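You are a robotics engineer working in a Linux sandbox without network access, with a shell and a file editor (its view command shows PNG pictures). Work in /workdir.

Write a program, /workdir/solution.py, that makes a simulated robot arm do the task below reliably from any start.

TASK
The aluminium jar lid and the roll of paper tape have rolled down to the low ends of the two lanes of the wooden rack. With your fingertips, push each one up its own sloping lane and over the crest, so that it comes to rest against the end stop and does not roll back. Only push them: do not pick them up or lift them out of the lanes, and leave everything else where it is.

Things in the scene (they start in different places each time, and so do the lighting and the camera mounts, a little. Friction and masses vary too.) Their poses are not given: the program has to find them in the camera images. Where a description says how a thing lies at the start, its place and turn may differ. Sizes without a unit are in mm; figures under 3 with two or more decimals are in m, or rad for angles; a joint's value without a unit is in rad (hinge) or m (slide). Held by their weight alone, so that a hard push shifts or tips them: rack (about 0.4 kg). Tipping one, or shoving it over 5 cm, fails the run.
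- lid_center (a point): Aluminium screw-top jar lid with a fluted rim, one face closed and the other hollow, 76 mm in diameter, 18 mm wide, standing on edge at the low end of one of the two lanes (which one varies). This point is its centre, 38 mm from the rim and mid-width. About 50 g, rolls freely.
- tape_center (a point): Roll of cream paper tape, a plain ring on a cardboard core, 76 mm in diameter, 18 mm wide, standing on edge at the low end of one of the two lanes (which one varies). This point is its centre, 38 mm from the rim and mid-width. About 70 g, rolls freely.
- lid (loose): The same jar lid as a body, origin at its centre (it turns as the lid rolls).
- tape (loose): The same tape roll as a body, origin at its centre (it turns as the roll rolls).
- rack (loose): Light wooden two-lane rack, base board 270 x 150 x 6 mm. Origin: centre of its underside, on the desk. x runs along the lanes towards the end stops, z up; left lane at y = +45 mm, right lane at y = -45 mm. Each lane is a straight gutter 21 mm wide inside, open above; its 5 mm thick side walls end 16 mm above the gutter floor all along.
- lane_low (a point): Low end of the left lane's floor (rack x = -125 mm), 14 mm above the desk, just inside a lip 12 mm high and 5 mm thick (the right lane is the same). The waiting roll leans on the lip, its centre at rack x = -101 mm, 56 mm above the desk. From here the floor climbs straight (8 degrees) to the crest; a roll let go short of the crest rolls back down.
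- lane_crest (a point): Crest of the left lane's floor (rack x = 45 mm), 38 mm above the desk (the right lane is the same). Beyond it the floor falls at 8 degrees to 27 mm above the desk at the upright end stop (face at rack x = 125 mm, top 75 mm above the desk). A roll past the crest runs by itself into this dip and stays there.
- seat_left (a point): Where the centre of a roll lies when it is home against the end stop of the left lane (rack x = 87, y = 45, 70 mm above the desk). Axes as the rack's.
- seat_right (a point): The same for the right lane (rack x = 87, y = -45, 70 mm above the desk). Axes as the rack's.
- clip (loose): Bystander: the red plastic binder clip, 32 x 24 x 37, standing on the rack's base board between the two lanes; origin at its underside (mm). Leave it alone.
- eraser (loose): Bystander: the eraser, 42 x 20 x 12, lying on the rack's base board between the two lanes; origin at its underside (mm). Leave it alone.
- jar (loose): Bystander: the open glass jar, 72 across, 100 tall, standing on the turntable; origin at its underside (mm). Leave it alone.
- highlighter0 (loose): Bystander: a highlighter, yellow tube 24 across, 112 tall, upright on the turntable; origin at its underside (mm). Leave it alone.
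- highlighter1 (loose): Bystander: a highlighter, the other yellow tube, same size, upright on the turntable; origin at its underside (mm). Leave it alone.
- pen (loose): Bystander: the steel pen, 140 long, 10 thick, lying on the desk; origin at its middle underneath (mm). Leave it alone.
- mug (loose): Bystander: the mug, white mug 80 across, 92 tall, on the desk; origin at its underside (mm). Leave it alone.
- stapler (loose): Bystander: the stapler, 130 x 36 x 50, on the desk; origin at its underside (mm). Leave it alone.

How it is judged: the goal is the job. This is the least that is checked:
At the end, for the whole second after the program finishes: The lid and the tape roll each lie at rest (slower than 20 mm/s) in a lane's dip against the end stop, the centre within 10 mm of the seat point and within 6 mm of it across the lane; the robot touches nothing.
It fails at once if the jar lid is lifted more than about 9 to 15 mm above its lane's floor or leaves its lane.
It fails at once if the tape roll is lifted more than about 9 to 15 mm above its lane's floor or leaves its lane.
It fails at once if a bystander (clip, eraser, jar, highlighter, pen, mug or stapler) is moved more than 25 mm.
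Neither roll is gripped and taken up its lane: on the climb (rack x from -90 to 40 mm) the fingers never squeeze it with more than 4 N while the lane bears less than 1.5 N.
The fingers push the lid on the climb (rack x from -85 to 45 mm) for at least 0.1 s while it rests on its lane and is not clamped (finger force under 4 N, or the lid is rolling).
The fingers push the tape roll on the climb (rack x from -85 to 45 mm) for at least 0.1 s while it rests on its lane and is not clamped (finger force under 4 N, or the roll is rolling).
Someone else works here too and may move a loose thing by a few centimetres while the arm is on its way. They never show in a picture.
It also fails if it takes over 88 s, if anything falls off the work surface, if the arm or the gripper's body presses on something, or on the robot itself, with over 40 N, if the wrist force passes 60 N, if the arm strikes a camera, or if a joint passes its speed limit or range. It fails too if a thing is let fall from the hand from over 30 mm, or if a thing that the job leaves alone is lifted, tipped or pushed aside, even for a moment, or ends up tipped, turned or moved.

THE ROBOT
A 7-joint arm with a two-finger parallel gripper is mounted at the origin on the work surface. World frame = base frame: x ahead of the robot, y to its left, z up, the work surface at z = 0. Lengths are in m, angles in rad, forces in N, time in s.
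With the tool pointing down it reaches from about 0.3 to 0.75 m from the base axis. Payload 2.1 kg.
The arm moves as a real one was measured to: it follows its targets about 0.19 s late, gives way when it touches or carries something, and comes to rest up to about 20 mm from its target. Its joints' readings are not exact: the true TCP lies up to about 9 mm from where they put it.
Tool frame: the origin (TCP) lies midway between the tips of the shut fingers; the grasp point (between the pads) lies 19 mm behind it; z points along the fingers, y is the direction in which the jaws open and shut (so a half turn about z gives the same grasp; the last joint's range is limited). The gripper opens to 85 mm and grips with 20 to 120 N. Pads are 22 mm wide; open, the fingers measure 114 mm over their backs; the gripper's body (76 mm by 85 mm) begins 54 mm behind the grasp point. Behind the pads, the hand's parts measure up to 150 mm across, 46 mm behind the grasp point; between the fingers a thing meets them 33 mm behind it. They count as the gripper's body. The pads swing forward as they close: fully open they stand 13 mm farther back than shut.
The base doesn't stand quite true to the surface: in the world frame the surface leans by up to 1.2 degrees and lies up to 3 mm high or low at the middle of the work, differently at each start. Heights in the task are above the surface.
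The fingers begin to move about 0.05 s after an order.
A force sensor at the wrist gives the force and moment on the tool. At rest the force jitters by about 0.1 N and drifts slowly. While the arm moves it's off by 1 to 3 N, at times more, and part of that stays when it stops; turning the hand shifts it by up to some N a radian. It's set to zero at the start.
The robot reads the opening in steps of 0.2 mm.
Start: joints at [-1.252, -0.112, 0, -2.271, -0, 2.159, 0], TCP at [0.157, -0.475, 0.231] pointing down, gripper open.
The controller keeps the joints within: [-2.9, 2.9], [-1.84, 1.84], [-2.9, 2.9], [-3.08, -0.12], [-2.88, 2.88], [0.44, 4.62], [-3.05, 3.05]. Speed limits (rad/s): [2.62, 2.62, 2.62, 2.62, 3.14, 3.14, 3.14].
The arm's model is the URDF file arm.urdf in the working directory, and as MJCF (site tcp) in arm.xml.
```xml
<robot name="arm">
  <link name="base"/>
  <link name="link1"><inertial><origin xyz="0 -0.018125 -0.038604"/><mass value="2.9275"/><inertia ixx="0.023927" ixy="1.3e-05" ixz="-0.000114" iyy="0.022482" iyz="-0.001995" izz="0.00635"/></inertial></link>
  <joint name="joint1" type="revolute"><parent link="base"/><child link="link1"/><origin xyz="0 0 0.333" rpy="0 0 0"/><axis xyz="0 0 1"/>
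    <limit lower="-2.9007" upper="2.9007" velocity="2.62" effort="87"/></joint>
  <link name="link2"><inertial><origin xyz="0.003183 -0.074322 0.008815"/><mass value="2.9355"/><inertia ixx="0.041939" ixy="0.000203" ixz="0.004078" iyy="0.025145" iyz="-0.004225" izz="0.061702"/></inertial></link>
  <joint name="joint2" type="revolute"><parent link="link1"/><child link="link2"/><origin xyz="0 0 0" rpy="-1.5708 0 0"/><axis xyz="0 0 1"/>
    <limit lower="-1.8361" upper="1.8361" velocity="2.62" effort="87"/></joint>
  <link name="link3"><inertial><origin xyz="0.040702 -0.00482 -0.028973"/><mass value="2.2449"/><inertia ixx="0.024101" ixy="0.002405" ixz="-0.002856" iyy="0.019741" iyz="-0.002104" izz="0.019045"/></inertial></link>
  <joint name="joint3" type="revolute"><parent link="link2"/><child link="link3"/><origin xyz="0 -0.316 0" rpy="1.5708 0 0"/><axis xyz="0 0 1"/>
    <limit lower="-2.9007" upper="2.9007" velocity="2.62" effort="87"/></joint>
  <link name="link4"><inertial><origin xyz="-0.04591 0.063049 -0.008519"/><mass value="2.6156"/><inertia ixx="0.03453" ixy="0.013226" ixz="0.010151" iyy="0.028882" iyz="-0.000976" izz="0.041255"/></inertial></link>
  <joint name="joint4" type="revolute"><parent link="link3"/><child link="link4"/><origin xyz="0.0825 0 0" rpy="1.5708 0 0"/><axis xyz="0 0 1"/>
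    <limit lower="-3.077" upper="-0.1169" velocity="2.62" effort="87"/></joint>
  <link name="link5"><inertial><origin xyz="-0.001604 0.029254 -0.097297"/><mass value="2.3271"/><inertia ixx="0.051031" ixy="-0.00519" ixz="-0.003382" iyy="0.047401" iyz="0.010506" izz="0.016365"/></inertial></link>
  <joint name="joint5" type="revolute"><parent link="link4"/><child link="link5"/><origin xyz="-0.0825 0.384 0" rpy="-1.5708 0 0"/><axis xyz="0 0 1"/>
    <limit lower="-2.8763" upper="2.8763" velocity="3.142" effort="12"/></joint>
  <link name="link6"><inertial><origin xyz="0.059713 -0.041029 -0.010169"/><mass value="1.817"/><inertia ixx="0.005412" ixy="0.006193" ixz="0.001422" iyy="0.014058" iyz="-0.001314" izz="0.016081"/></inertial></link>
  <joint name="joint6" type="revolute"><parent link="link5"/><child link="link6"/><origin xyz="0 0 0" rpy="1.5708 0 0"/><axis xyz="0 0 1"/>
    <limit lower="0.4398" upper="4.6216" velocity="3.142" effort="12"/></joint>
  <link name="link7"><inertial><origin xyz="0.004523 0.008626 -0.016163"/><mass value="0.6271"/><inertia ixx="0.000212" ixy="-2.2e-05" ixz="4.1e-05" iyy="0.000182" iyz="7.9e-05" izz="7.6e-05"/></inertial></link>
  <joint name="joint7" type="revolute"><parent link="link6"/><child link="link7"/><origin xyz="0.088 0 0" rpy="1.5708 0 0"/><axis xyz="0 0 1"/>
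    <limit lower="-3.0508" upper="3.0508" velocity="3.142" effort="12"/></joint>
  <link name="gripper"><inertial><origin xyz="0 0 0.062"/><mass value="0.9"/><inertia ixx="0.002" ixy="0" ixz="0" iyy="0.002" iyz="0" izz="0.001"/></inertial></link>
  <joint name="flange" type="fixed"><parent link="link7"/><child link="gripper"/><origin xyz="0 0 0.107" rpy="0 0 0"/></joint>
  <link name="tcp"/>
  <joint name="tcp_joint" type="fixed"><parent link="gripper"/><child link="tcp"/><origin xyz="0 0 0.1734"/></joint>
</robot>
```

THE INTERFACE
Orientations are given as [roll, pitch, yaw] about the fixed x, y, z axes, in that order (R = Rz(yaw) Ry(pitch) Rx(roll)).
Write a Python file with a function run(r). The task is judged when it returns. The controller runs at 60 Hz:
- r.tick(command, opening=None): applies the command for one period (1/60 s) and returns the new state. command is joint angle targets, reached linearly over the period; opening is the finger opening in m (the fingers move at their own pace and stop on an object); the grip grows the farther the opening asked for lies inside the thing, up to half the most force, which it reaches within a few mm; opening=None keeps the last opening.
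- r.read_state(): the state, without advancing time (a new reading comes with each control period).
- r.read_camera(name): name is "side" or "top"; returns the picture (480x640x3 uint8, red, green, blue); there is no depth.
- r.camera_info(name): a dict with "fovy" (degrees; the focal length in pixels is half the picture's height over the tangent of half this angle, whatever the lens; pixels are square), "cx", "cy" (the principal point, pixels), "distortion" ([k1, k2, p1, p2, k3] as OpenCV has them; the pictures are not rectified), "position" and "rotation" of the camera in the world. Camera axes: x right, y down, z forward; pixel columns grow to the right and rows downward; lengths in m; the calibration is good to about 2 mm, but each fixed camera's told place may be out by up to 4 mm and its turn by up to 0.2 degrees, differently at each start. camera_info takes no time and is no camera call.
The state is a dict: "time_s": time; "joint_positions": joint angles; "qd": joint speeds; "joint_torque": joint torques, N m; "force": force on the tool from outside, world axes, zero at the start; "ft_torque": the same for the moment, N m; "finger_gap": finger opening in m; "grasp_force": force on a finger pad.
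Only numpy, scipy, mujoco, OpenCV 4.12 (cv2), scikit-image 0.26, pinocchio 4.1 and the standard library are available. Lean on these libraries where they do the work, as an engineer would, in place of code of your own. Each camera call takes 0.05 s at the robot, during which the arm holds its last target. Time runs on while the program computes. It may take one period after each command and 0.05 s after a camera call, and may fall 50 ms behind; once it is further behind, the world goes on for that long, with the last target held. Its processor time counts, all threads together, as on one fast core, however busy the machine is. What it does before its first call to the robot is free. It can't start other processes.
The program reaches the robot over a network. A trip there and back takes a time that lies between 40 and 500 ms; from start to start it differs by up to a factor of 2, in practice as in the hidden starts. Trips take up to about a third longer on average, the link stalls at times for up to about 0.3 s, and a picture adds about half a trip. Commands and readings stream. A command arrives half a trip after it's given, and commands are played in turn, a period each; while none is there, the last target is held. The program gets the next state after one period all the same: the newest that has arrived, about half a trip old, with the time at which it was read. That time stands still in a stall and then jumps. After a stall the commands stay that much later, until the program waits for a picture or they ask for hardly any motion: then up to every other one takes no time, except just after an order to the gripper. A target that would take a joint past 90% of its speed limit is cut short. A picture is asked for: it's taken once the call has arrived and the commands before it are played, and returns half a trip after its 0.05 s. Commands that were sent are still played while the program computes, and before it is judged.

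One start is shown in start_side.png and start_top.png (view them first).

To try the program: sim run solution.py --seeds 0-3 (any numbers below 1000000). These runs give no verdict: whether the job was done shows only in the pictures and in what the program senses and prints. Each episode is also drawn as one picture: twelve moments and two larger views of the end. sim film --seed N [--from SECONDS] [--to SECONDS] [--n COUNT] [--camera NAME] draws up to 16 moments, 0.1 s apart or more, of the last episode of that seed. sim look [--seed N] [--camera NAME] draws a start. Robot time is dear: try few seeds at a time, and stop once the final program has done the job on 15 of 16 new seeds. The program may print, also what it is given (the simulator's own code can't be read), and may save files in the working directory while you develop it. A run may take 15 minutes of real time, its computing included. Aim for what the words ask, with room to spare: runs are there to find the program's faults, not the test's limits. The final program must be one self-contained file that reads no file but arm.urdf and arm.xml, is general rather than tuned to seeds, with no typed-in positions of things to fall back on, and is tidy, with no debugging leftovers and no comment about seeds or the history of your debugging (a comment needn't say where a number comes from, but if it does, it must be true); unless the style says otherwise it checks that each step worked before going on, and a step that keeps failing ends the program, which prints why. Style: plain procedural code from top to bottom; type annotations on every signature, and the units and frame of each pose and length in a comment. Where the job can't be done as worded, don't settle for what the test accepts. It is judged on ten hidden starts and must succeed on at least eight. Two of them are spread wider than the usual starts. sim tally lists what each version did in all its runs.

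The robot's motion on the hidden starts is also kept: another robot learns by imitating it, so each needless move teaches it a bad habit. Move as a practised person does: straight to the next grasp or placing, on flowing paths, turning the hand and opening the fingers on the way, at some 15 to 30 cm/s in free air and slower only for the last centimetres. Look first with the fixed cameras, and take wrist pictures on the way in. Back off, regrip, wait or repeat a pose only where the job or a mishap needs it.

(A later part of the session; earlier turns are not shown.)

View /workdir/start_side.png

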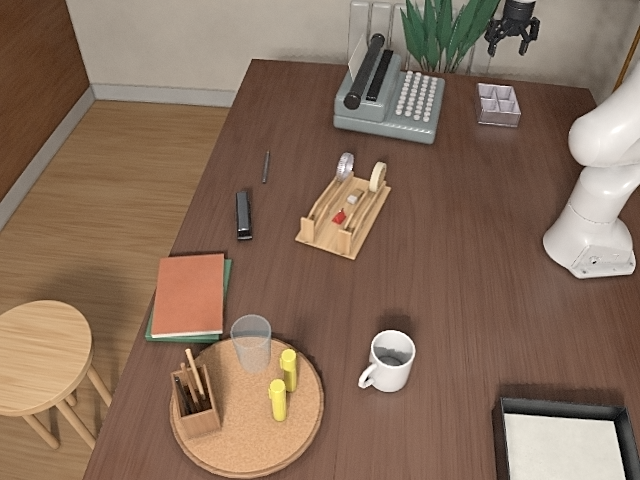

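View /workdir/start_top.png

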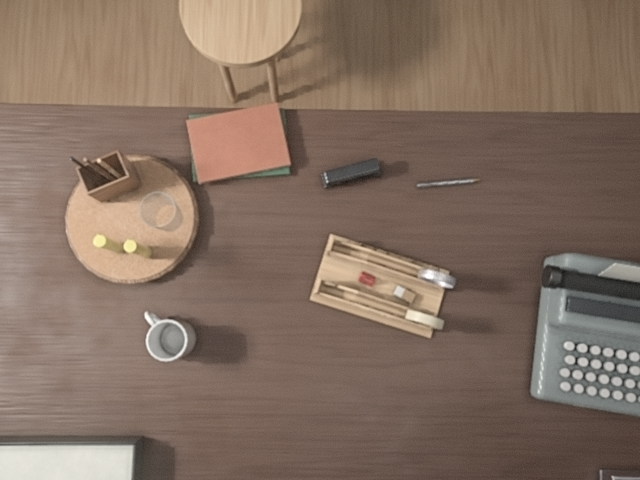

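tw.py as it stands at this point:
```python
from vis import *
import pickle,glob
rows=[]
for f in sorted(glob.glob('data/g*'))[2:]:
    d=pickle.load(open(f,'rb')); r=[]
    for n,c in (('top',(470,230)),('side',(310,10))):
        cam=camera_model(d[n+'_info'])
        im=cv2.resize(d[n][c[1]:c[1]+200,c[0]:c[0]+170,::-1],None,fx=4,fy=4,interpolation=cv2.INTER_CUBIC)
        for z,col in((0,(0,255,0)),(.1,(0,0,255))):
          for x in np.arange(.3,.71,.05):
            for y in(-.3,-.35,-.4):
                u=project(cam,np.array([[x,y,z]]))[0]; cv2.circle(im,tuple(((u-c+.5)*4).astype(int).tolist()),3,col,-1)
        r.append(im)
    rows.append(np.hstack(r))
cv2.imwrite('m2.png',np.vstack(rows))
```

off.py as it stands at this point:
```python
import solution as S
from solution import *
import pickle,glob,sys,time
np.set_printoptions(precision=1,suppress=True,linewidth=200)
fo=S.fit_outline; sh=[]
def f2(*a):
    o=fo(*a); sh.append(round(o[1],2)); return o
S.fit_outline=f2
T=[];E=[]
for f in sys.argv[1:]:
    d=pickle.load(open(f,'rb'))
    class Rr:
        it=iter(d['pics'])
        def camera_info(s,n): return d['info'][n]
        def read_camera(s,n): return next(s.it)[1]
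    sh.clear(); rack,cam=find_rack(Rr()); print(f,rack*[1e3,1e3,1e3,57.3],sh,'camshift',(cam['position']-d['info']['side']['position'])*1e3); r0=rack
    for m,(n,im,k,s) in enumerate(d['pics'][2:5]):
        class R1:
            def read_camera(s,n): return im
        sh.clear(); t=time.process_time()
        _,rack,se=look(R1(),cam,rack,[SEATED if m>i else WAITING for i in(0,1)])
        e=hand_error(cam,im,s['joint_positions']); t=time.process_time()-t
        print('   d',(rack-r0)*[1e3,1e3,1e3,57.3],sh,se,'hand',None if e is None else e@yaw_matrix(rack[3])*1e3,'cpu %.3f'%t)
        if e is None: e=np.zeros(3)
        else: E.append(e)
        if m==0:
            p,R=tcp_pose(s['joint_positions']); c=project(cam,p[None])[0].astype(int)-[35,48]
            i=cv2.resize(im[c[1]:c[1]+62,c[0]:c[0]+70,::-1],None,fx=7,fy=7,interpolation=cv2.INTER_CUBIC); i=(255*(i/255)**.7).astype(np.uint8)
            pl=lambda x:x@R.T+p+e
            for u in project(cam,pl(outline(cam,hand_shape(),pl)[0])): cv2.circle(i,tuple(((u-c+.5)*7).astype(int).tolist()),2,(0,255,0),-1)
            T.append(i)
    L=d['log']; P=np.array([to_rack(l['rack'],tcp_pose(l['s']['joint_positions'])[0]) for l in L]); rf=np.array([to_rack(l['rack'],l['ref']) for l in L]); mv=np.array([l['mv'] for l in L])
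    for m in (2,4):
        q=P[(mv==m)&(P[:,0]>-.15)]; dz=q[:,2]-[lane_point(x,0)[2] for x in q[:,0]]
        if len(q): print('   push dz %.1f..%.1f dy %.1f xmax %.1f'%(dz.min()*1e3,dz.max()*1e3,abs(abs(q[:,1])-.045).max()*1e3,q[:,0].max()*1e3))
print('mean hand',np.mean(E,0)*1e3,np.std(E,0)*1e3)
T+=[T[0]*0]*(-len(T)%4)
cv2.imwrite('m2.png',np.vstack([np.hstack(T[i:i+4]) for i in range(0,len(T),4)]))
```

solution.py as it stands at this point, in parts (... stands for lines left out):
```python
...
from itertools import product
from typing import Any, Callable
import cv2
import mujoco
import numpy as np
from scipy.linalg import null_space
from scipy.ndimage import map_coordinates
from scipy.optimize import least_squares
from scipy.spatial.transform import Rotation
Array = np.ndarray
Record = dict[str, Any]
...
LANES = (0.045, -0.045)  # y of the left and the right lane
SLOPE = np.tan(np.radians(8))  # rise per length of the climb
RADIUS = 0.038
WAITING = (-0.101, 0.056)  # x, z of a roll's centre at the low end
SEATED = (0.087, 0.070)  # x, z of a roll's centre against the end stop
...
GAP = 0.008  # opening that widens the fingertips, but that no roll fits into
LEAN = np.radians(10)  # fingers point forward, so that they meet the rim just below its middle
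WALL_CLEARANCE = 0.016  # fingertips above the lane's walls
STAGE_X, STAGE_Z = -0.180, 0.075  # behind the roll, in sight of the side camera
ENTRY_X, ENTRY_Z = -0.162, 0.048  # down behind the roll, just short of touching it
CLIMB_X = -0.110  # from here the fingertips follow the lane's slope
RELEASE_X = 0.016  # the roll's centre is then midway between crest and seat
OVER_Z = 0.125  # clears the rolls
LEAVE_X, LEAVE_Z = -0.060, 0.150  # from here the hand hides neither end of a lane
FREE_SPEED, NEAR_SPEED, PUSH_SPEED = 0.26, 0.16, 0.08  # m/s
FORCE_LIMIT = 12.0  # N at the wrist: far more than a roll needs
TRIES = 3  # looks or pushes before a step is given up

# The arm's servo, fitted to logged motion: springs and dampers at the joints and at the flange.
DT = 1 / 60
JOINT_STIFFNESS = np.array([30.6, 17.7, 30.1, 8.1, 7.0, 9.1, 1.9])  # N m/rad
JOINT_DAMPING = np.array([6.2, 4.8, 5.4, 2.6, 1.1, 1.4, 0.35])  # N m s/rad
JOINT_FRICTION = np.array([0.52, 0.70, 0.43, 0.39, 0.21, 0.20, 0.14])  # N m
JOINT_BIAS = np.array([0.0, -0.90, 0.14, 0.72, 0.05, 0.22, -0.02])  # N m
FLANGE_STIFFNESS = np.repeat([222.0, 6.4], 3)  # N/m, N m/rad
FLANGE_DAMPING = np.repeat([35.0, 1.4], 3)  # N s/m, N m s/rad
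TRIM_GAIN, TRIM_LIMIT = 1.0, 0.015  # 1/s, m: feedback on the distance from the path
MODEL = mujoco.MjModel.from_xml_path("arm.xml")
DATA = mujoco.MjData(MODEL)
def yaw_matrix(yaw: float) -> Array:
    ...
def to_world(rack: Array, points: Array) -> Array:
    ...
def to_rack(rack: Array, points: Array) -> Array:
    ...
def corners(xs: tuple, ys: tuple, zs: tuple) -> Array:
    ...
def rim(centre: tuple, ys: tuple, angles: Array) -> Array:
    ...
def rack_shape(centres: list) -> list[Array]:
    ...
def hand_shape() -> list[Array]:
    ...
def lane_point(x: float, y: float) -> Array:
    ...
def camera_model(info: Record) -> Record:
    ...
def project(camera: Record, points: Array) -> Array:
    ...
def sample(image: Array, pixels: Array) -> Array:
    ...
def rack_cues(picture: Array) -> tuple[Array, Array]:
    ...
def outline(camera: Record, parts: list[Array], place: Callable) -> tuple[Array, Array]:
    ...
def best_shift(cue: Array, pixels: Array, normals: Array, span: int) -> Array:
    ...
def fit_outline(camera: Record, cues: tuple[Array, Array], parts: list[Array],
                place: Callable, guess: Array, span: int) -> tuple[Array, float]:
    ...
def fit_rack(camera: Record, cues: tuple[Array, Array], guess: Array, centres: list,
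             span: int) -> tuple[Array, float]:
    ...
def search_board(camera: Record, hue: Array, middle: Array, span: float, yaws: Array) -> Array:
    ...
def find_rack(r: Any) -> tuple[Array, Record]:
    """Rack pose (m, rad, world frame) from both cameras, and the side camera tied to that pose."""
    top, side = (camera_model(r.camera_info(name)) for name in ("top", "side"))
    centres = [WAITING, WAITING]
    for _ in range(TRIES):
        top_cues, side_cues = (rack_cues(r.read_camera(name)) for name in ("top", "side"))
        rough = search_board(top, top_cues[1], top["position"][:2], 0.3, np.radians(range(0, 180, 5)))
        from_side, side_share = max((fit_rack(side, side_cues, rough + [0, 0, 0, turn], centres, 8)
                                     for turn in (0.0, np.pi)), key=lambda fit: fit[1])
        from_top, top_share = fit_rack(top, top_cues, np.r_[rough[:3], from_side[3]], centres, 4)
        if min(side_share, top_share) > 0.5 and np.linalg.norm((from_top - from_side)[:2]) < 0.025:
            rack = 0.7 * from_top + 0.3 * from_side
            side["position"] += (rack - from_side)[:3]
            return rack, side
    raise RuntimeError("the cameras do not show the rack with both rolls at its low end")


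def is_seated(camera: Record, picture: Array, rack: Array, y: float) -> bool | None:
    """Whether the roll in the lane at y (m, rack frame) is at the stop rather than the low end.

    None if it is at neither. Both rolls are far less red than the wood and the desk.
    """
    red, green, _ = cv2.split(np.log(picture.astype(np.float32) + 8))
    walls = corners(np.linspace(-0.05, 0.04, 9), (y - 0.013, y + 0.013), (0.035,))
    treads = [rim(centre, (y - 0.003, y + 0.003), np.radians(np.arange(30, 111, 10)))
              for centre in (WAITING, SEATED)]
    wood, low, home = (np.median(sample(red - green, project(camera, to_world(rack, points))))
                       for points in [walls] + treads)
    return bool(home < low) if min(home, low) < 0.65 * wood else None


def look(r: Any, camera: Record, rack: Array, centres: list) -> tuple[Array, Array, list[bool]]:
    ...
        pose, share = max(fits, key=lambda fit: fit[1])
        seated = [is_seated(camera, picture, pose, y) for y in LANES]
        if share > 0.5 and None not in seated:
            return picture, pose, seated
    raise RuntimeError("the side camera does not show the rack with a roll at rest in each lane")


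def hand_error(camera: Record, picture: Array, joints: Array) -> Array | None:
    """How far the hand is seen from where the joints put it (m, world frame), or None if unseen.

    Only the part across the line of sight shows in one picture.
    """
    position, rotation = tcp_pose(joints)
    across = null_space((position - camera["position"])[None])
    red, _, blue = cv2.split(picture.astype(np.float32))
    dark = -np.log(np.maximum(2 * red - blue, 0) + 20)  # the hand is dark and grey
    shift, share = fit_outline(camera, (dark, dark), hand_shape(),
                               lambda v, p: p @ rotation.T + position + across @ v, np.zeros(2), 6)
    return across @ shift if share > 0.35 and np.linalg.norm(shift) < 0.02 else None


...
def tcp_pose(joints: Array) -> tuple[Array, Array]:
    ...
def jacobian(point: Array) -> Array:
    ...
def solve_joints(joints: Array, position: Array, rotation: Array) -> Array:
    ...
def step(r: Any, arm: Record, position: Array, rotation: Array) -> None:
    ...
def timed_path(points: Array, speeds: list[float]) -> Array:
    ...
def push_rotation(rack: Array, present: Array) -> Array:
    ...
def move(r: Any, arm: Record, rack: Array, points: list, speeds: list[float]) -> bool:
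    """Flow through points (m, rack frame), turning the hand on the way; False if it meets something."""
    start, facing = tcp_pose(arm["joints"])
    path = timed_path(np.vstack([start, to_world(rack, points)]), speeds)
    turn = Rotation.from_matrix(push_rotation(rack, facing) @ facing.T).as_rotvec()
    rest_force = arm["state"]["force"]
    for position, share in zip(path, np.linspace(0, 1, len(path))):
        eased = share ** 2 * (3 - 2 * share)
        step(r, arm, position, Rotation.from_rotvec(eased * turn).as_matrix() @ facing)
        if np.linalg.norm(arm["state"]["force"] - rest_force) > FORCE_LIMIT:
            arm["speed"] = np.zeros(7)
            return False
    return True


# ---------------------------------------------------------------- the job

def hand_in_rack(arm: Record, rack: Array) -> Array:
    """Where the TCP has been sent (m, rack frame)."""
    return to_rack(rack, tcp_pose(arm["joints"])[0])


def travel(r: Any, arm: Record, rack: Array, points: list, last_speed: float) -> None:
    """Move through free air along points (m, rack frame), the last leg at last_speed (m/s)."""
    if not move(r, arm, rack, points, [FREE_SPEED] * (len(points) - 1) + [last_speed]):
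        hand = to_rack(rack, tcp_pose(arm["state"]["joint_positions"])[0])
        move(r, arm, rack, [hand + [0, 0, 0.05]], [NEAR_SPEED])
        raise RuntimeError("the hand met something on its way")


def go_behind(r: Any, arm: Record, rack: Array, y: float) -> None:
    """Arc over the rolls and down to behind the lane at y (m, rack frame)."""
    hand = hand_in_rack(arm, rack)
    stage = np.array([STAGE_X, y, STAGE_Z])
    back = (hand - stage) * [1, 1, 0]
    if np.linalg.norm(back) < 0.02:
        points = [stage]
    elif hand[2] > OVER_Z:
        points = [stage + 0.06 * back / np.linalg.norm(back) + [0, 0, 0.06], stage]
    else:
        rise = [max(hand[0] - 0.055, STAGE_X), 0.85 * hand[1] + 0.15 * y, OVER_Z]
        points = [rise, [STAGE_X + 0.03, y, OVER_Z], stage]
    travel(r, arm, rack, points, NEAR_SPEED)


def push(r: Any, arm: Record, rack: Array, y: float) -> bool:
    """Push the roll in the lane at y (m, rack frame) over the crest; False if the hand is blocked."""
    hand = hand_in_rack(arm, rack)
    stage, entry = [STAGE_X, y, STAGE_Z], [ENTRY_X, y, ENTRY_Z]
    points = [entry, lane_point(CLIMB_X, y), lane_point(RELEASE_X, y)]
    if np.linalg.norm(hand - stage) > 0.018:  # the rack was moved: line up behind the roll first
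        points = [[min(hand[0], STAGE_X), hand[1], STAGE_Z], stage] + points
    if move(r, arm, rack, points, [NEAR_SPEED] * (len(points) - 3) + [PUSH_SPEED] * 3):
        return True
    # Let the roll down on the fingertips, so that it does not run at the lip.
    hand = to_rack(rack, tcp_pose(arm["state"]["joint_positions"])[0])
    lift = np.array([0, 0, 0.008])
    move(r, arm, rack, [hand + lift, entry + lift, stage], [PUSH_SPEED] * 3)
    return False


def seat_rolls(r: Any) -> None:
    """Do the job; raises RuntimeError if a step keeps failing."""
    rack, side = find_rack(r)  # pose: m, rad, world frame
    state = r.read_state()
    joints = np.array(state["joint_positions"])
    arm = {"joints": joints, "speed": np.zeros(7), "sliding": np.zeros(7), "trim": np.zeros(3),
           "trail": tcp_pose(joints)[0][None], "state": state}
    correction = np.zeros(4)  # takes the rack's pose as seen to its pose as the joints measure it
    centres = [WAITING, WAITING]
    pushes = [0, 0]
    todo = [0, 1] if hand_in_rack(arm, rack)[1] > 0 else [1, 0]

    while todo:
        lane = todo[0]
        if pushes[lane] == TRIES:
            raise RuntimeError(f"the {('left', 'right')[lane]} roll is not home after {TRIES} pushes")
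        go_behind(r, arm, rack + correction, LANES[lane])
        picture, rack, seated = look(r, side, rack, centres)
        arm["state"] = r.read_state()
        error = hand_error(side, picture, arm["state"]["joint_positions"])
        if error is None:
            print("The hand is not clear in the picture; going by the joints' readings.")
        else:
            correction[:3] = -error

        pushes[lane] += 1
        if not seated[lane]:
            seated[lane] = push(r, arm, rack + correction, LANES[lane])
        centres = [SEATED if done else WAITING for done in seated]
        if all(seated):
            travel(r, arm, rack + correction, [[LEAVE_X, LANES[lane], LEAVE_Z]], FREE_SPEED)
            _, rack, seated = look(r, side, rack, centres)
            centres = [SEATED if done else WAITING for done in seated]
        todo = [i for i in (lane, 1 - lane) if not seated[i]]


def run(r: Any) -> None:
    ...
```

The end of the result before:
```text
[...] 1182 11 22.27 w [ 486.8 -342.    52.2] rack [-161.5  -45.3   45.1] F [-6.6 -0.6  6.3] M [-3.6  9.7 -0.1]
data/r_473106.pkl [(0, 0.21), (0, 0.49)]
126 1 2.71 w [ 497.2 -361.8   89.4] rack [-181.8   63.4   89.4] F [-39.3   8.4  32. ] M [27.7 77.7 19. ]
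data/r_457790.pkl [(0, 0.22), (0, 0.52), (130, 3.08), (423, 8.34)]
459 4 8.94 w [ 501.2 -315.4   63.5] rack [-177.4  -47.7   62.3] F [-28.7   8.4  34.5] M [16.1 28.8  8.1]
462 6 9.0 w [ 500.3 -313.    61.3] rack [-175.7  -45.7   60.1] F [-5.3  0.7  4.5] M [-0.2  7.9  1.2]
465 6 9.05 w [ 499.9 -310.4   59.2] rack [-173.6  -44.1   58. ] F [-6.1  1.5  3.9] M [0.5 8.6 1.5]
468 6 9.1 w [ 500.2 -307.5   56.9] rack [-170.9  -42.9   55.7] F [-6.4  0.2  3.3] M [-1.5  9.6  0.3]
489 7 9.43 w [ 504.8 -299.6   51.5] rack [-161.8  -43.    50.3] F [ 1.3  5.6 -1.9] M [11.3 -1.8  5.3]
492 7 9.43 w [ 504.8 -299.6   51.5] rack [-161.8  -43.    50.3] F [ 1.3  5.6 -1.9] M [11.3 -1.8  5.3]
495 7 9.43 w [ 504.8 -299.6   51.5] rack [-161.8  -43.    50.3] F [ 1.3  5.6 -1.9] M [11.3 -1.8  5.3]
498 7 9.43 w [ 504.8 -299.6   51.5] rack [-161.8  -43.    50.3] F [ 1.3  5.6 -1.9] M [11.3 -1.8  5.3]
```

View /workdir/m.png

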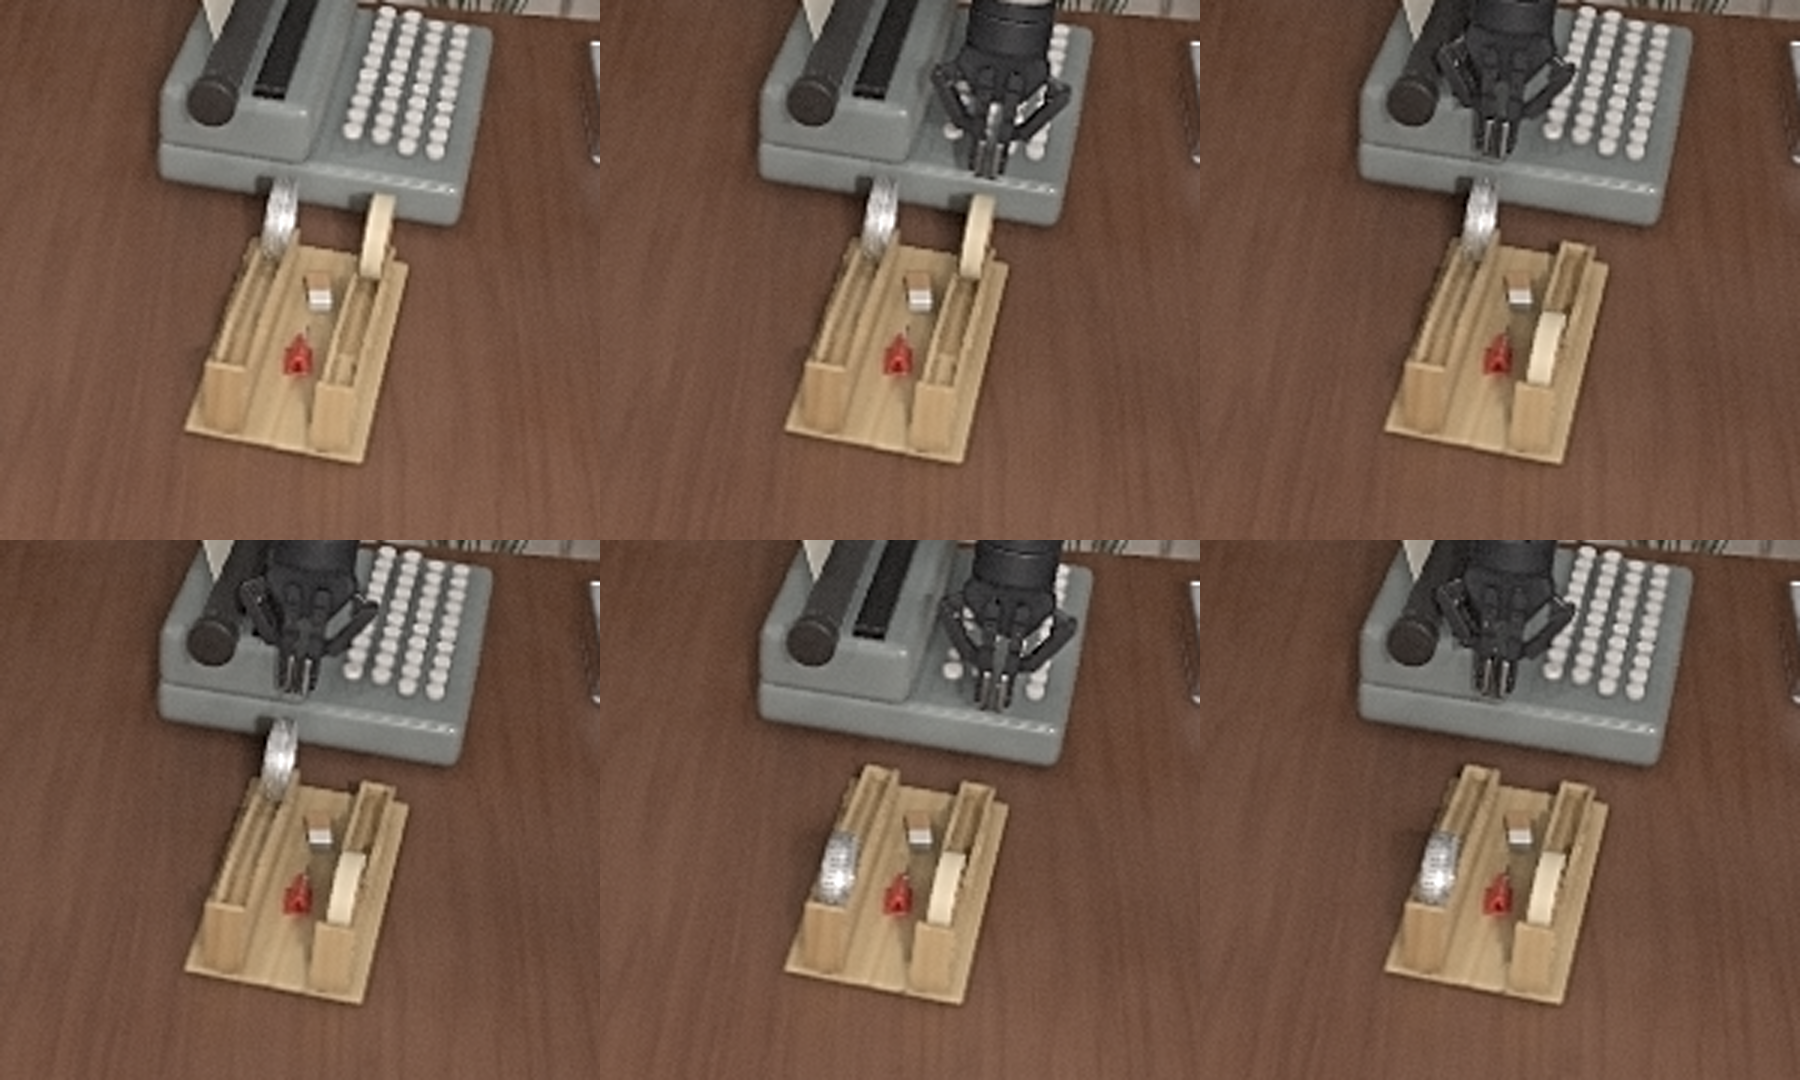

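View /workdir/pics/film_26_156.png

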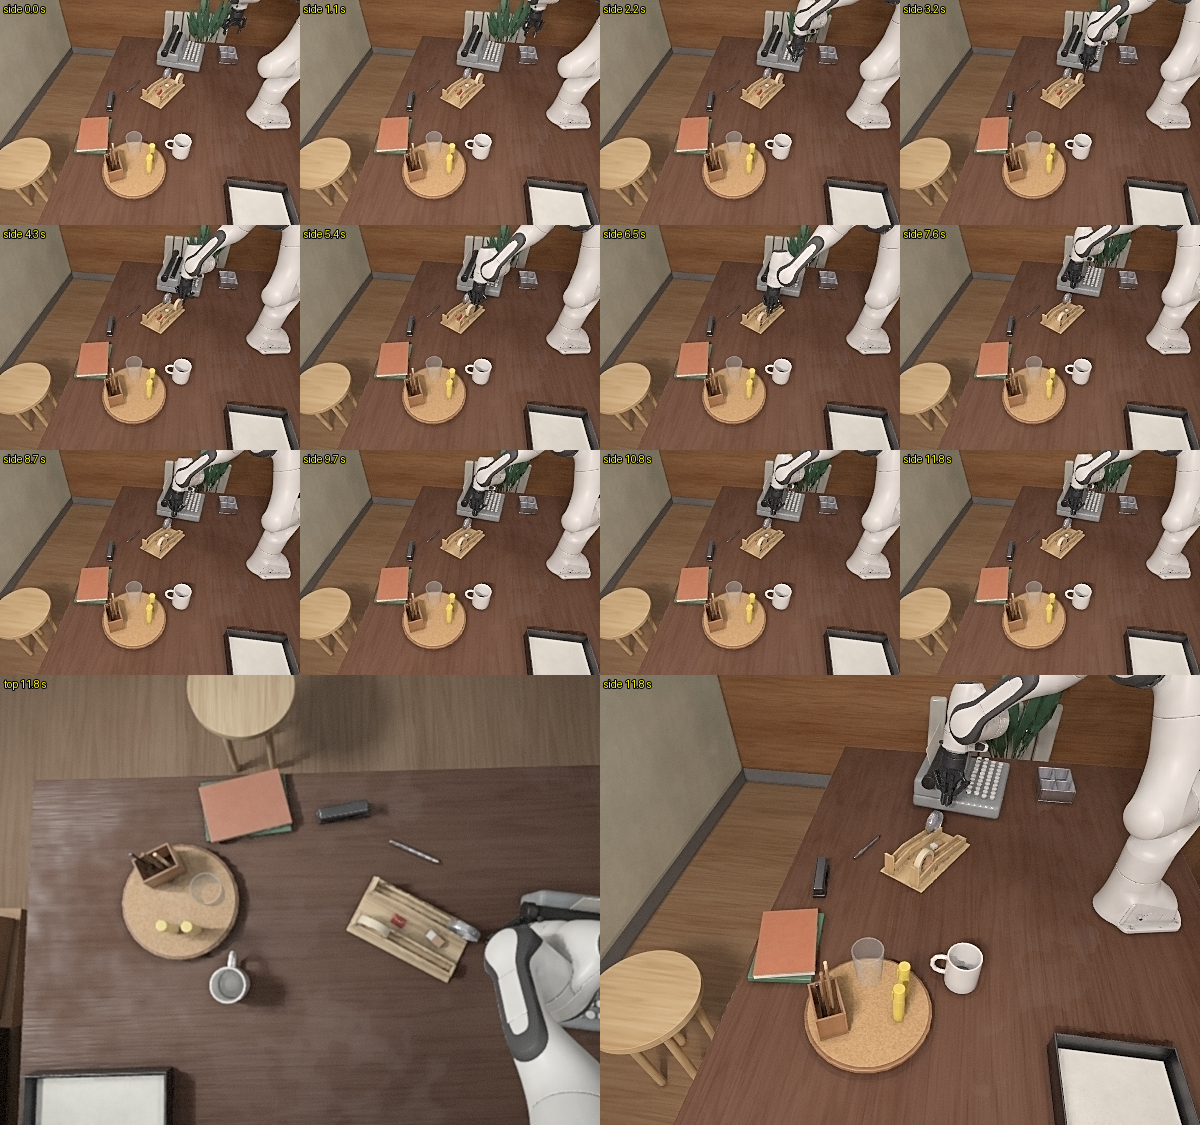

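```bash
cd /workdir; cat > tw.py <<'E'
from solution import *
import pickle,glob
# typewriter model, own frame: origin at knob end centre
def tw_parts():
    a=np.radians(np.arange(0,360,30))
    cyl=lambda r,y0,y1:np.array([[r*np.cos(t),y,r*np.sin(t)] for t in a for y in(y0,y1)])
    return [cyl(.023,0,-.03),cyl(.019,0,-.33),corners((-.235,.05),(-.032,-.32),(-.118,-.073)),corners((-.085,.05),(-.04,-.31),(-.07,-.02)),corners((-.21,-.105),(-.055,-.29),(-.07,-.05))]
TW=np.array([.570,-.355,.118,np.radians(-7)])
if __name__=='__main__':
  rows=[]
  for f in glob.glob('data/r_*')[:2]:
    d=pickle.load(open(f,'rb')); r=[]
    for n,im,_,_ in d['pics'][:2]:
        cam=camera_model(d['info'][n]); c=project(cam,np.array([[.48,-.42,.08]]))[0].astype(int)-[100,90]
        im=cv2.warpAffine(im[:,:,::-1].copy(),np.array([[4.5,0,-4.5*c[0]],[0,4.5,-4.5*c[1]]]),(800,800),flags=cv2.INTER_CUBIC)
        for p in tw_parts():
            u=((project(cam,to_world(TW,p))-c)*4.5).astype(np.int32); cv2.polylines(im,[cv2.convexHull(u)],True,(0,255,0))
        r.append(im)
    rows.append(np.hstack(r))
  cv2.imwrite('m2.png',np.vstack(rows))
E
python tw.py
```

View /workdir/m2.png

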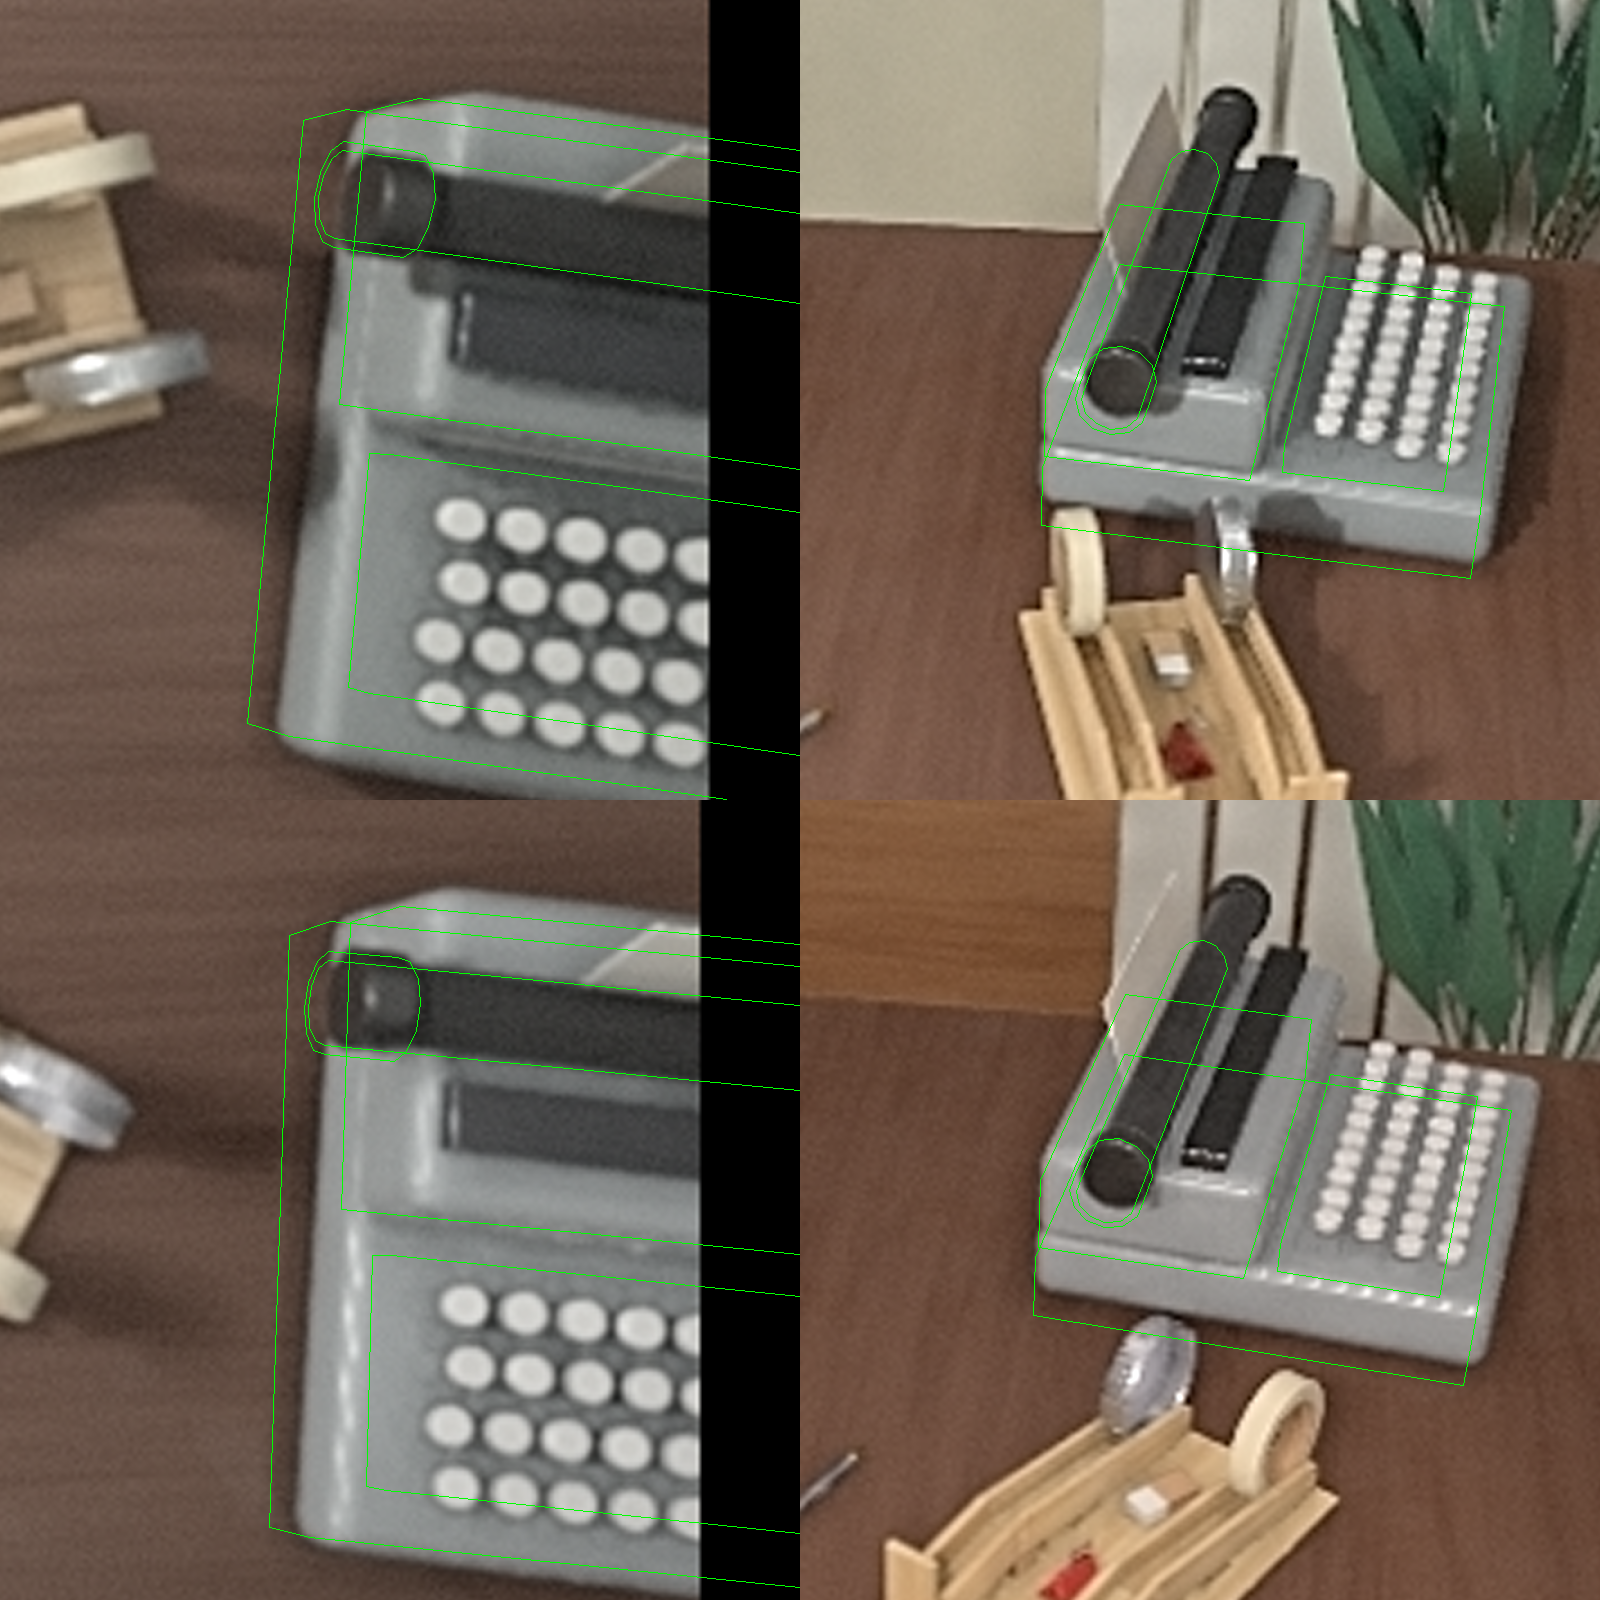

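```bash
cd /workdir; cat > cl.py <<'E'
from solution import *
from tw import TW
def dense(secs,n=9):
    P=[]
    for (x0,y0,z0),(x1,y1,z1) in zip(secs,secs[1:]):
        for t in np.linspace(0,1,n):
            x,y,z=x0+t*(x1-x0),y0+t*(y1-y0),z0+t*(z1-z0); P.append(corners((-x,0,x),np.linspace(-y,y,9),(z,)))
    return np.vstack(P)
H=np.vstack([dense(((.011,.012,0),(.011,.018,-.01),(.0135,.018,-.045))),dense(((.0135,.032,-.04),(.0135,.064,-.084),(.0135,.04,-.11))),dense(((.02,.02,-.045),(.02,.022,-.075),(.03,.04,-.1),(.0375,.03,-.125)),6)])
def sdf(P):
    p=to_rack(TW,P); a=np.hypot(p[:,0],p[:,2])-.023; b=p[:,1]
    k=np.hypot(np.maximum(a,0),np.maximum(b,0))+np.minimum(np.maximum(a,b),0)
    def box(lo,hi):
        q=np.maximum(lo-p,p-hi); return np.linalg.norm(np.maximum(q,0),axis=1)+np.minimum(q.max(1),0)
    return min(k.min(),box(np.array([-.235,-.4,-.2]),np.array([.05,-.045,-.073])).min(),box(np.array([-.085,-.4,-.2]),np.array([.05,-.052,-.015])).min())
def clear(rack,y,x,z,lean,roll=0,twist=0):
    R=Rotation.from_euler('zyx',[twist,-lean,roll],degrees=True).as_matrix()@np.diag([-1,1,-1])
    return sdf(to_world(rack,H@R.T+[x,y,z]))
if __name__=='__main__':
  print('known',clear(np.array([.5484,-.1374,0,np.radians(60.7)]),-.047,-.177,.062,10),clear(np.array([.470,-.1714,0,np.radians(81.1)]),-.045,-.162,.045,10),[clear(np.array([.5957,-.1339,0,np.radians(98.5)]),.045,x,z,10) for x,z in((-.18,.075),(-.162,.048))])
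  rng=np.random.default_rng(0)
  for nm,lo,hi in(('usual',[.47,-.175,0,.96],[.64,.15,0,2.18]),('wide',[.44,-.21,0,.8],[.67,.19,0,2.34])):
    Rk=rng.uniform(lo,hi,(4000,4)); Rk=Rk[Rk[:,1]<-.08]
    Rk=[k for k in Rk if sdf(to_world(k,corners((-.14,),(-.075,0,.075),(.006,.05))))>.01]
    for name,f in dict(old=lambda k,y:min(clear(k,y,-.18,.075,10),clear(k,y,-.162,.048,10)),
      lean0=lambda k,y:min(clear(k,y,-.158,z,0) for z in(.048,.075,.1)),
      leanm8=lambda k,y:min(clear(k,y,-.158,z,-8) for z in(.048,.075,.1)),
      roll=lambda k,y:max(min(clear(k,y,-.158,z,0,ro) for z in(.048,.075,.1)) for ro in(-20,0,20)),
      twist=lambda k,y:max(min(clear(k,y,-.160,z,0,0,tw) for z in(.048,.075,.1)) for tw in(-20,0,20))).items():
        c=np.array([min(f(k,y) for y in LANES) for k in Rk]); print(nm,name,[(c<t).sum()/40 for t in(.005,0,-.005,-.01)])
E
python cl.py
```

```text
known 0.0063156375629823715 -0.0026308997533111764 [np.float64(0.0008627729242840164), np.float64(0.004252025859720735)]
usual old [np.float64(10.85), np.float64(8.925), np.float64(7.1), np.float64(5.15)]
usual lean0 [np.float64(4.15), np.float64(2.475), np.float64(1.225), np.float64(0.45)]
usual leanm8 [np.float64(1.625), np.float64(0.9), np.float64(0.2), np.float64(0.0)]
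usual roll [np.float64(1.35), np.float64(0.575), np.float64(0.025), np.float64(0.0)]
usual twist [np.float64(2.8), np.float64(1.3), np.float64(0.5), np.float64(0.0)]
wide old [np.float64(14.0), np.float64(12.025), np.float64(10.225), np.float64(8.45)]
wide lean0 [np.float64(9.175), np.float64(7.3), np.float64(5.75), np.float64(4.2)]
wide leanm8 [np.float64(6.825), np.float64(5.6), np.float64(4.325), np.float64(2.925)]
wide roll [np.float64(5.2), np.float64(4.025), np.float64(3.1), np.float64(2.0)]
wide twist [np.float64(7.725), np.float64(5.85), np.float64(4.625), np.float64(3.175)]
```

```bash
cd /workdir; cp solution.py v1.py; python - <<'E'
s=open('solution.py').read()
def rep(a,b):
    global s
    assert s.count(a)==1,a
    s=s.replace(a,b)
def between(a,b,new):
    global s
    i=s.index(a); j=s.index(b,i); s=s[:i]+new+s[j:]
between('LEAN = np','RELEASE_X','''LEAN = np.radians(0)
WALL_CLEARANCE = 0.015  # fingertips above the lane's walls, and so just below the roll's middle
BEHIND_X = -0.157  # the fingers come down close behind the roll, where there may be little room
STAGE_Z, ALIGNED_Z, ENTRY_Z = 0.115, 0.088, 0.047  # pause for a picture; in line; start of the push
CLIMB_X = -0.110  # from here the fingertips follow the lane's slope
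''')
rep('FORCE_LIMIT = 12.0  # N at the wrist: far more than a roll needs','FORCE_LIMIT = 12.0  # N at the wrist, kept up over three periods: far more than a roll needs')
between('        from_side, side_share = max(','            rack = 0.7','''        fits = [(fit_rack(top, top_cues, rough + [0, 0, 0, turn], centres, 4),
                 fit_rack(side, side_cues, rough + [0, 0, 0, turn], centres, 8))
                for turn in (0.0, np.pi)]
        (from_top, top_share), (from_side, side_share) = max(fits, key=lambda f: f[0][1] + f[1][1])
        if min(side_share, top_share) > 0.45 and np.linalg.norm((from_top - from_side)[:2]) < 0.025:
''')
between('def is_seated','def hand_error','''def is_seated(camera: Record, picture: Array, rack: Array, y: float) -> bool:
    """Whether a roll's tread shows at the end stop of the lane at y (m, rack frame).

    Both rolls are far less red than the wood and the desk.
    """
    red, green, _ = cv2.split(np.log(picture.astype(np.float32) + 8))
    walls = corners(np.linspace(-0.05, 0.04, 9), (y - 0.013, y + 0.013), (0.035,))
    tread = rim(SEATED, (y - 0.003, y + 0.003), np.radians(np.arange(30, 111, 10)))
    wood, seat = (np.median(sample(red - green, project(camera, to_world(rack, points))))
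                  for points in (walls, tread))
    return bool(seat < 0.65 * wood)


def look(r: Any, camera: Record, rack: Array, pushed: list[bool]) -> tuple[Array, Array, list[bool]]:
    """A side picture, the rack's pose in it (m, rad, world frame), and which pushed rolls are home.

    The rack is sought around its last pose, since someone may have moved it.
    """
    centres = [SEATED if done else WAITING for done in pushed]
    for _ in range(TRIES):
        picture = r.read_camera("side")
        cues = rack_cues(picture)
        fits = [fit_rack(camera, cues, rack, centres, 4)]
        if fits[0][1] < 0.7:
            fits += [fit_rack(camera, cues, rack + [0, 0, 0, turn], centres, 32)
                     for turn in (-0.2, 0.0, 0.2)]
        pose, share = max(fits, key=lambda fit: fit[1])
        if share > 0.45:
            return picture, pose, [done and is_seated(camera, picture, pose, y)
                                   for done, y in zip(pushed, LANES)]
    raise RuntimeError("the side camera no longer shows the rack")


''')
rep('''    rest_force = arm["state"]["force"]
''','''    rest_force, pressed = arm["state"]["force"], 0
''')
rep('''        if np.linalg.norm(arm["state"]["force"] - rest_force) > FORCE_LIMIT:
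''','''        pressed = pressed + 1 if np.linalg.norm(arm["state"]["force"] - rest_force) > FORCE_LIMIT else 0
        if pressed == 3:
''')
between('def go_behind','def seat_rolls','''def go_behind(r: Any, arm: Record, rack: Array, y: float) -> None:
    """Arc over the rolls to just above and behind the one in the lane at y (m, rack frame)."""
    hand = hand_in_rack(arm, rack)
    stage = np.array([BEHIND_X, y, STAGE_Z])
    back = (hand - stage) * [1, 1, 0]
    if np.linalg.norm(back) < 0.06:
        points = [stage]
    elif hand[2] > OVER_Z:
        points = [stage + 0.05 * back / np.linalg.norm(back) + [0, 0, 0.04], stage]
    else:
        points = [[hand[0] - 0.055, 0.85 * hand[1] + 0.15 * y, OVER_Z], stage]
    travel(r, arm, rack, points)


def push(r: Any, arm: Record, rack: Array, y: float) -> bool:
    """Push the roll in the lane at y (m, rack frame) over the crest; False if the hand is blocked."""
    stage, aligned, entry = (np.array([BEHIND_X, y, z]) for z in (STAGE_Z, ALIGNED_Z, ENTRY_Z))
    points = [aligned, entry, lane_point(CLIMB_X, y), lane_point(RELEASE_X, y)]
    if np.linalg.norm(hand_in_rack(arm, rack) - stage) > 0.018:  # the rack was moved
        points = [stage] + points
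    if move(r, arm, rack, points, [NEAR_SPEED] * (len(points) - 3) + [PUSH_SPEED] * 3):
        return True
    # Let the roll down on the fingertips, so that it does not run at the lip.
    hand = to_rack(rack, tcp_pose(arm["state"]["joint_positions"])[0])
    points = [hand + [0, 0, 0.008], [BEHIND_X, y, max(ENTRY_Z, hand[2])], stage]
    move(r, arm, rack, points, [PUSH_SPEED] * 3)
    return False


''')
rep('''def travel(r: Any, arm: Record, rack: Array, points: list, last_speed: float) -> None:
    """Move through free air along points (m, rack frame), the last leg at last_speed (m/s)."""
    if not move(r, arm, rack, points, [FREE_SPEED] * (len(points) - 1) + [last_speed]):''','''def travel(r: Any, arm: Record, rack: Array, points: list) -> None:
    """Move through free air along points (m, rack frame)."""
    if not move(r, arm, rack, points, [FREE_SPEED] * len(points)):''')
rep("LEAVE_Z]], FREE_SPEED)","LEAVE_Z]])")
rep("LEAVE_X, LEAVE_Z = -0.060, 0.150  # from here the hand hides neither end of a lane\n","")
rep("[[LEAVE_X, LANES[lane], LEAVE_Z]]","[[RELEASE_X - 0.055, LANES[lane], OVER_Z]]")
rep("    elif hand[2] > OVER_Z:","    elif hand[2] > OVER_Z - 0.015:")
rep('''    centres = [WAITING, WAITING]
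    pushes''','''    seated = [False, False]
    pushes''')
rep("picture, rack, seated = look(r, side, rack, centres)","picture, rack, seated = look(r, side, rack, seated)")
between('        pushes[lane] += 1','        todo = [i for','''        pushes[lane] += 1
        seated[lane] = push(r, arm, rack + correction, LANES[lane])
        if all(seated):
            travel(r, arm, rack + correction, [[RELEASE_X - 0.055, LANES[lane], OVER_Z]])
            _, rack, seated = look(r, side, rack, seated)
''')
open('solution.py','w').write(s)
E
sed -i 's/\[SEATED if m>i else WAITING for i in(0,1)\]/[m>0,m>1]/' off.py
sed -i 's/^    for m in (2,4):/    for m in (2,4):\n        g=P[(mv==m)\&(P[:,2]<.075)\&(P[:,2]>.054)\&(P[:,0]<-.1)]; F=np.array([l["s"]["force"]@yaw_matrix(l["rack"][3]) for l in L]); w=(mv==m)\&(P[:,0]>-.14)\&(P[:,0]<-.02)\n        if len(g): print("   descent x %.1f..%.1f"%(g[:,0].min()*1e3,g[:,0].max()*1e3),"F",(F[w].mean(0)-F[mv==m][0]),end="")/' off.py
python off.py data/r_* | grep pkl; mv data/r_* old/
sed 's/^LEAN = np.radians(0)/LEAN = np.radians(-10)/; s/^BEHIND_X = -0.157/BEHIND_X = -0.162/' solution.py | cat - tail.py > dev.py; sim run dev.py --seeds 30-33 | grep -v drawn; python off.py data/r_*
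```

```text
data/r_445369.pkl [ 595.6 -133.9    0.    98.5] [0.98, 0.91, 0.83, 0.75] camshift [-2.9  8.7  0. ]
data/r_457790.pkl [ 548.4 -137.3    0.    60.7] [0.83, 0.97, 0.79, 0.6] camshift [4.1 2.1 0. ]
   descent x -180.8..-177.4 F [nan nan nan]data/r_473106.pkl [ 515.1 -170.1    0.   103.8] [0.95, 0.79, 0.77, 0.61] camshift [ 0.4 -0.9  0. ]
data/r_491090.pkl [ 470.  -171.4    0.    81.1] [0.97, 0.72, 0.82, 0.67] camshift [ 2.5 -1.9  0. ]
seed 30: ran (14.31 s, 0.12 s of it while the program computed)
  peaks (forces smoothed over 0.04 s; joint_speed as a share of its limit): {'wrist_N': 3.0, 'joint_speed': 0.32}
  printed:
    Both rolls lie against their end stops.
    data/r_444355.pkl
seed 31: ran (14.74 s, 0.12 s of it while the program computed)
  peaks (forces smoothed over 0.04 s; joint_speed as a share of its limit): {'wrist_N': 2.89, 'joint_speed': 0.33}
  printed:
    Both rolls lie against their end stops.
    data/r_433227.pkl
seed 32: ran (14.57 s, 0.17 s of it while the program computed)
  peaks (forces smoothed over 0.04 s; joint_speed as a share of its limit): {'wrist_N': 3.03, 'joint_speed': 0.4}
  printed:
    Both rolls lie against their end stops.
    data/r_461294.pkl
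seed 33: ran (14.3 s, 0.12 s of it while the program computed)
  peaks (forces smoothed over 0.04 s; joint_speed as a share of its limit): {'wrist_N': 3.02, 'joint_speed': 0.4}
  printed:
    Both rolls lie against their end stops.
    data/r_496080.pkl
4 run
data/r_433227.pkl [579.7 -38.6   0.   87.9] [0.92, 0.99, 0.87, 0.77] camshift [6.1 4.  0. ]
   d [ 0.1 -0.1  0.  -0.1] [0.98, 0.53] [False, False] hand [ 2.4 -3.7 -2.9] cpu 0.032
   d [ 0.   0.   0.  -0.1] [0.95, 0.61] [True, False] hand [ 3.  -3.9 -3.2] cpu 0.030
   d [ 0.5  0.3  0.  -0. ] [0.92, 0.55] [True, True] hand [ 2.4 -2.7 -2.4] cpu 0.034
   descent x -163.1..-161.8 F [-0.8 -0.2  0.8]   push dz -1.8..4.6 dy 3.5 xmax 18.0
   descent x -163.6..-161.2 F [-0.2 -0.1  0.3]   push dz -2.4..2.5 dy 2.7 xmax 5.4
data/r_444355.pkl [539.9 -91.1   0.   96.3] [1.0, 0.92, 0.87, 0.8] camshift [-4.6  3.3  0. ]
   d [-0.2  0.3  0.  -0.1] [0.92, 0.51] [False, False] hand [ 1.5  0.1 -2.3] cpu 0.030
   d [-0.3  0.5  0.  -0.1] [0.93, 0.65] [True, False] hand [ 1.4  0.4 -2.2] cpu 0.030
   d [-0.2  1.   0.   0.2] [0.95, 0.64] [True, True] hand [ 0.8  1.5 -1. ] cpu 0.030
   descent x -164.7..-164.2 F [-0.7 -0.3  0.2]   push dz -0.5..2.5 dy 3.3 xmax 19.4
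   descent x -164.1..-162.3 F [-1.4 -0.4  0.9]   push dz -3.0..3.0 dy 2.8 xmax 19.4
data/r_461294.pkl [547.5 -12.3   0.   77.8] [0.95, 0.94, 0.81, 0.71] camshift [-2.   5.3  0. ]
   d [ 0.   0.1  0.  -0.2] [0.94, 0.6] [False, False] hand [ 3.8  1.8 -5.5] cpu 0.032
   d [ 0.1  0.2  0.  -0.2] [0.93, 0.52] [True, False] hand [ 3.9  1.7 -6. ] cpu 0.030
   d [-0.1  0.4  0.   0. ] [0.87, 0.54] [True, True] hand [ 3.7  0.7 -4.8] cpu 0.032
   descent x -165.4..-164.5 F [-0.3 -0.3  0.4]   push dz -0.8..5.0 dy 2.1 xmax 16.7
   descent x -163.6..-162.1 F [-1.4 -0.2  1.1]   push dz -0.6..3.1 dy 2.7 xmax 16.9
data/r_496080.pkl [542.1 -60.7   0.   73.2] [0.88, 0.89, 0.76, 0.62] camshift [ 0.9 -0.8  0. ]
   d [-0.1 -0.1  0.  -0. ] [0.9, 0.56] [False, False] hand [ 3.1  2.3 -5. ] cpu 0.028
   d [ 0.1  0.5  0.  -0.1] [0.91, 0.5] [True, False] hand [ 3.2  2.5 -5.6] cpu 0.033
   d [-0.1  0.9  0.   0. ] [0.91, 0.54] [True, True] hand [ 1.9  1.3 -3. ] cpu 0.030
   descent x -165.0..-164.4 F [-0.7 -0.1  0.7]   push dz -0.7..4.9 dy 2.4 xmax 16.8
   descent x -163.3..-161.9 F [-0.1  0.1 -0.4]   push dz -2.5..3.3 dy 3.0 xmax 17.5
mean hand [ 0.2  2.7 -3.7] [2.  1.1 1.6]
/workdir/off.py:35: RuntimeWarning: Mean of empty slice.
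  if len(g): print("   descent x %.1f..%.1f"%(g[:,0].min()*1e3,g[:,0].max()*1e3),"F",(F[w].mean(0)-F[mv==m][0]),end="")
numpy/_core/_methods.py:136: RuntimeWarning: invalid value encountered in divide
  ret = um.true_divide(
```

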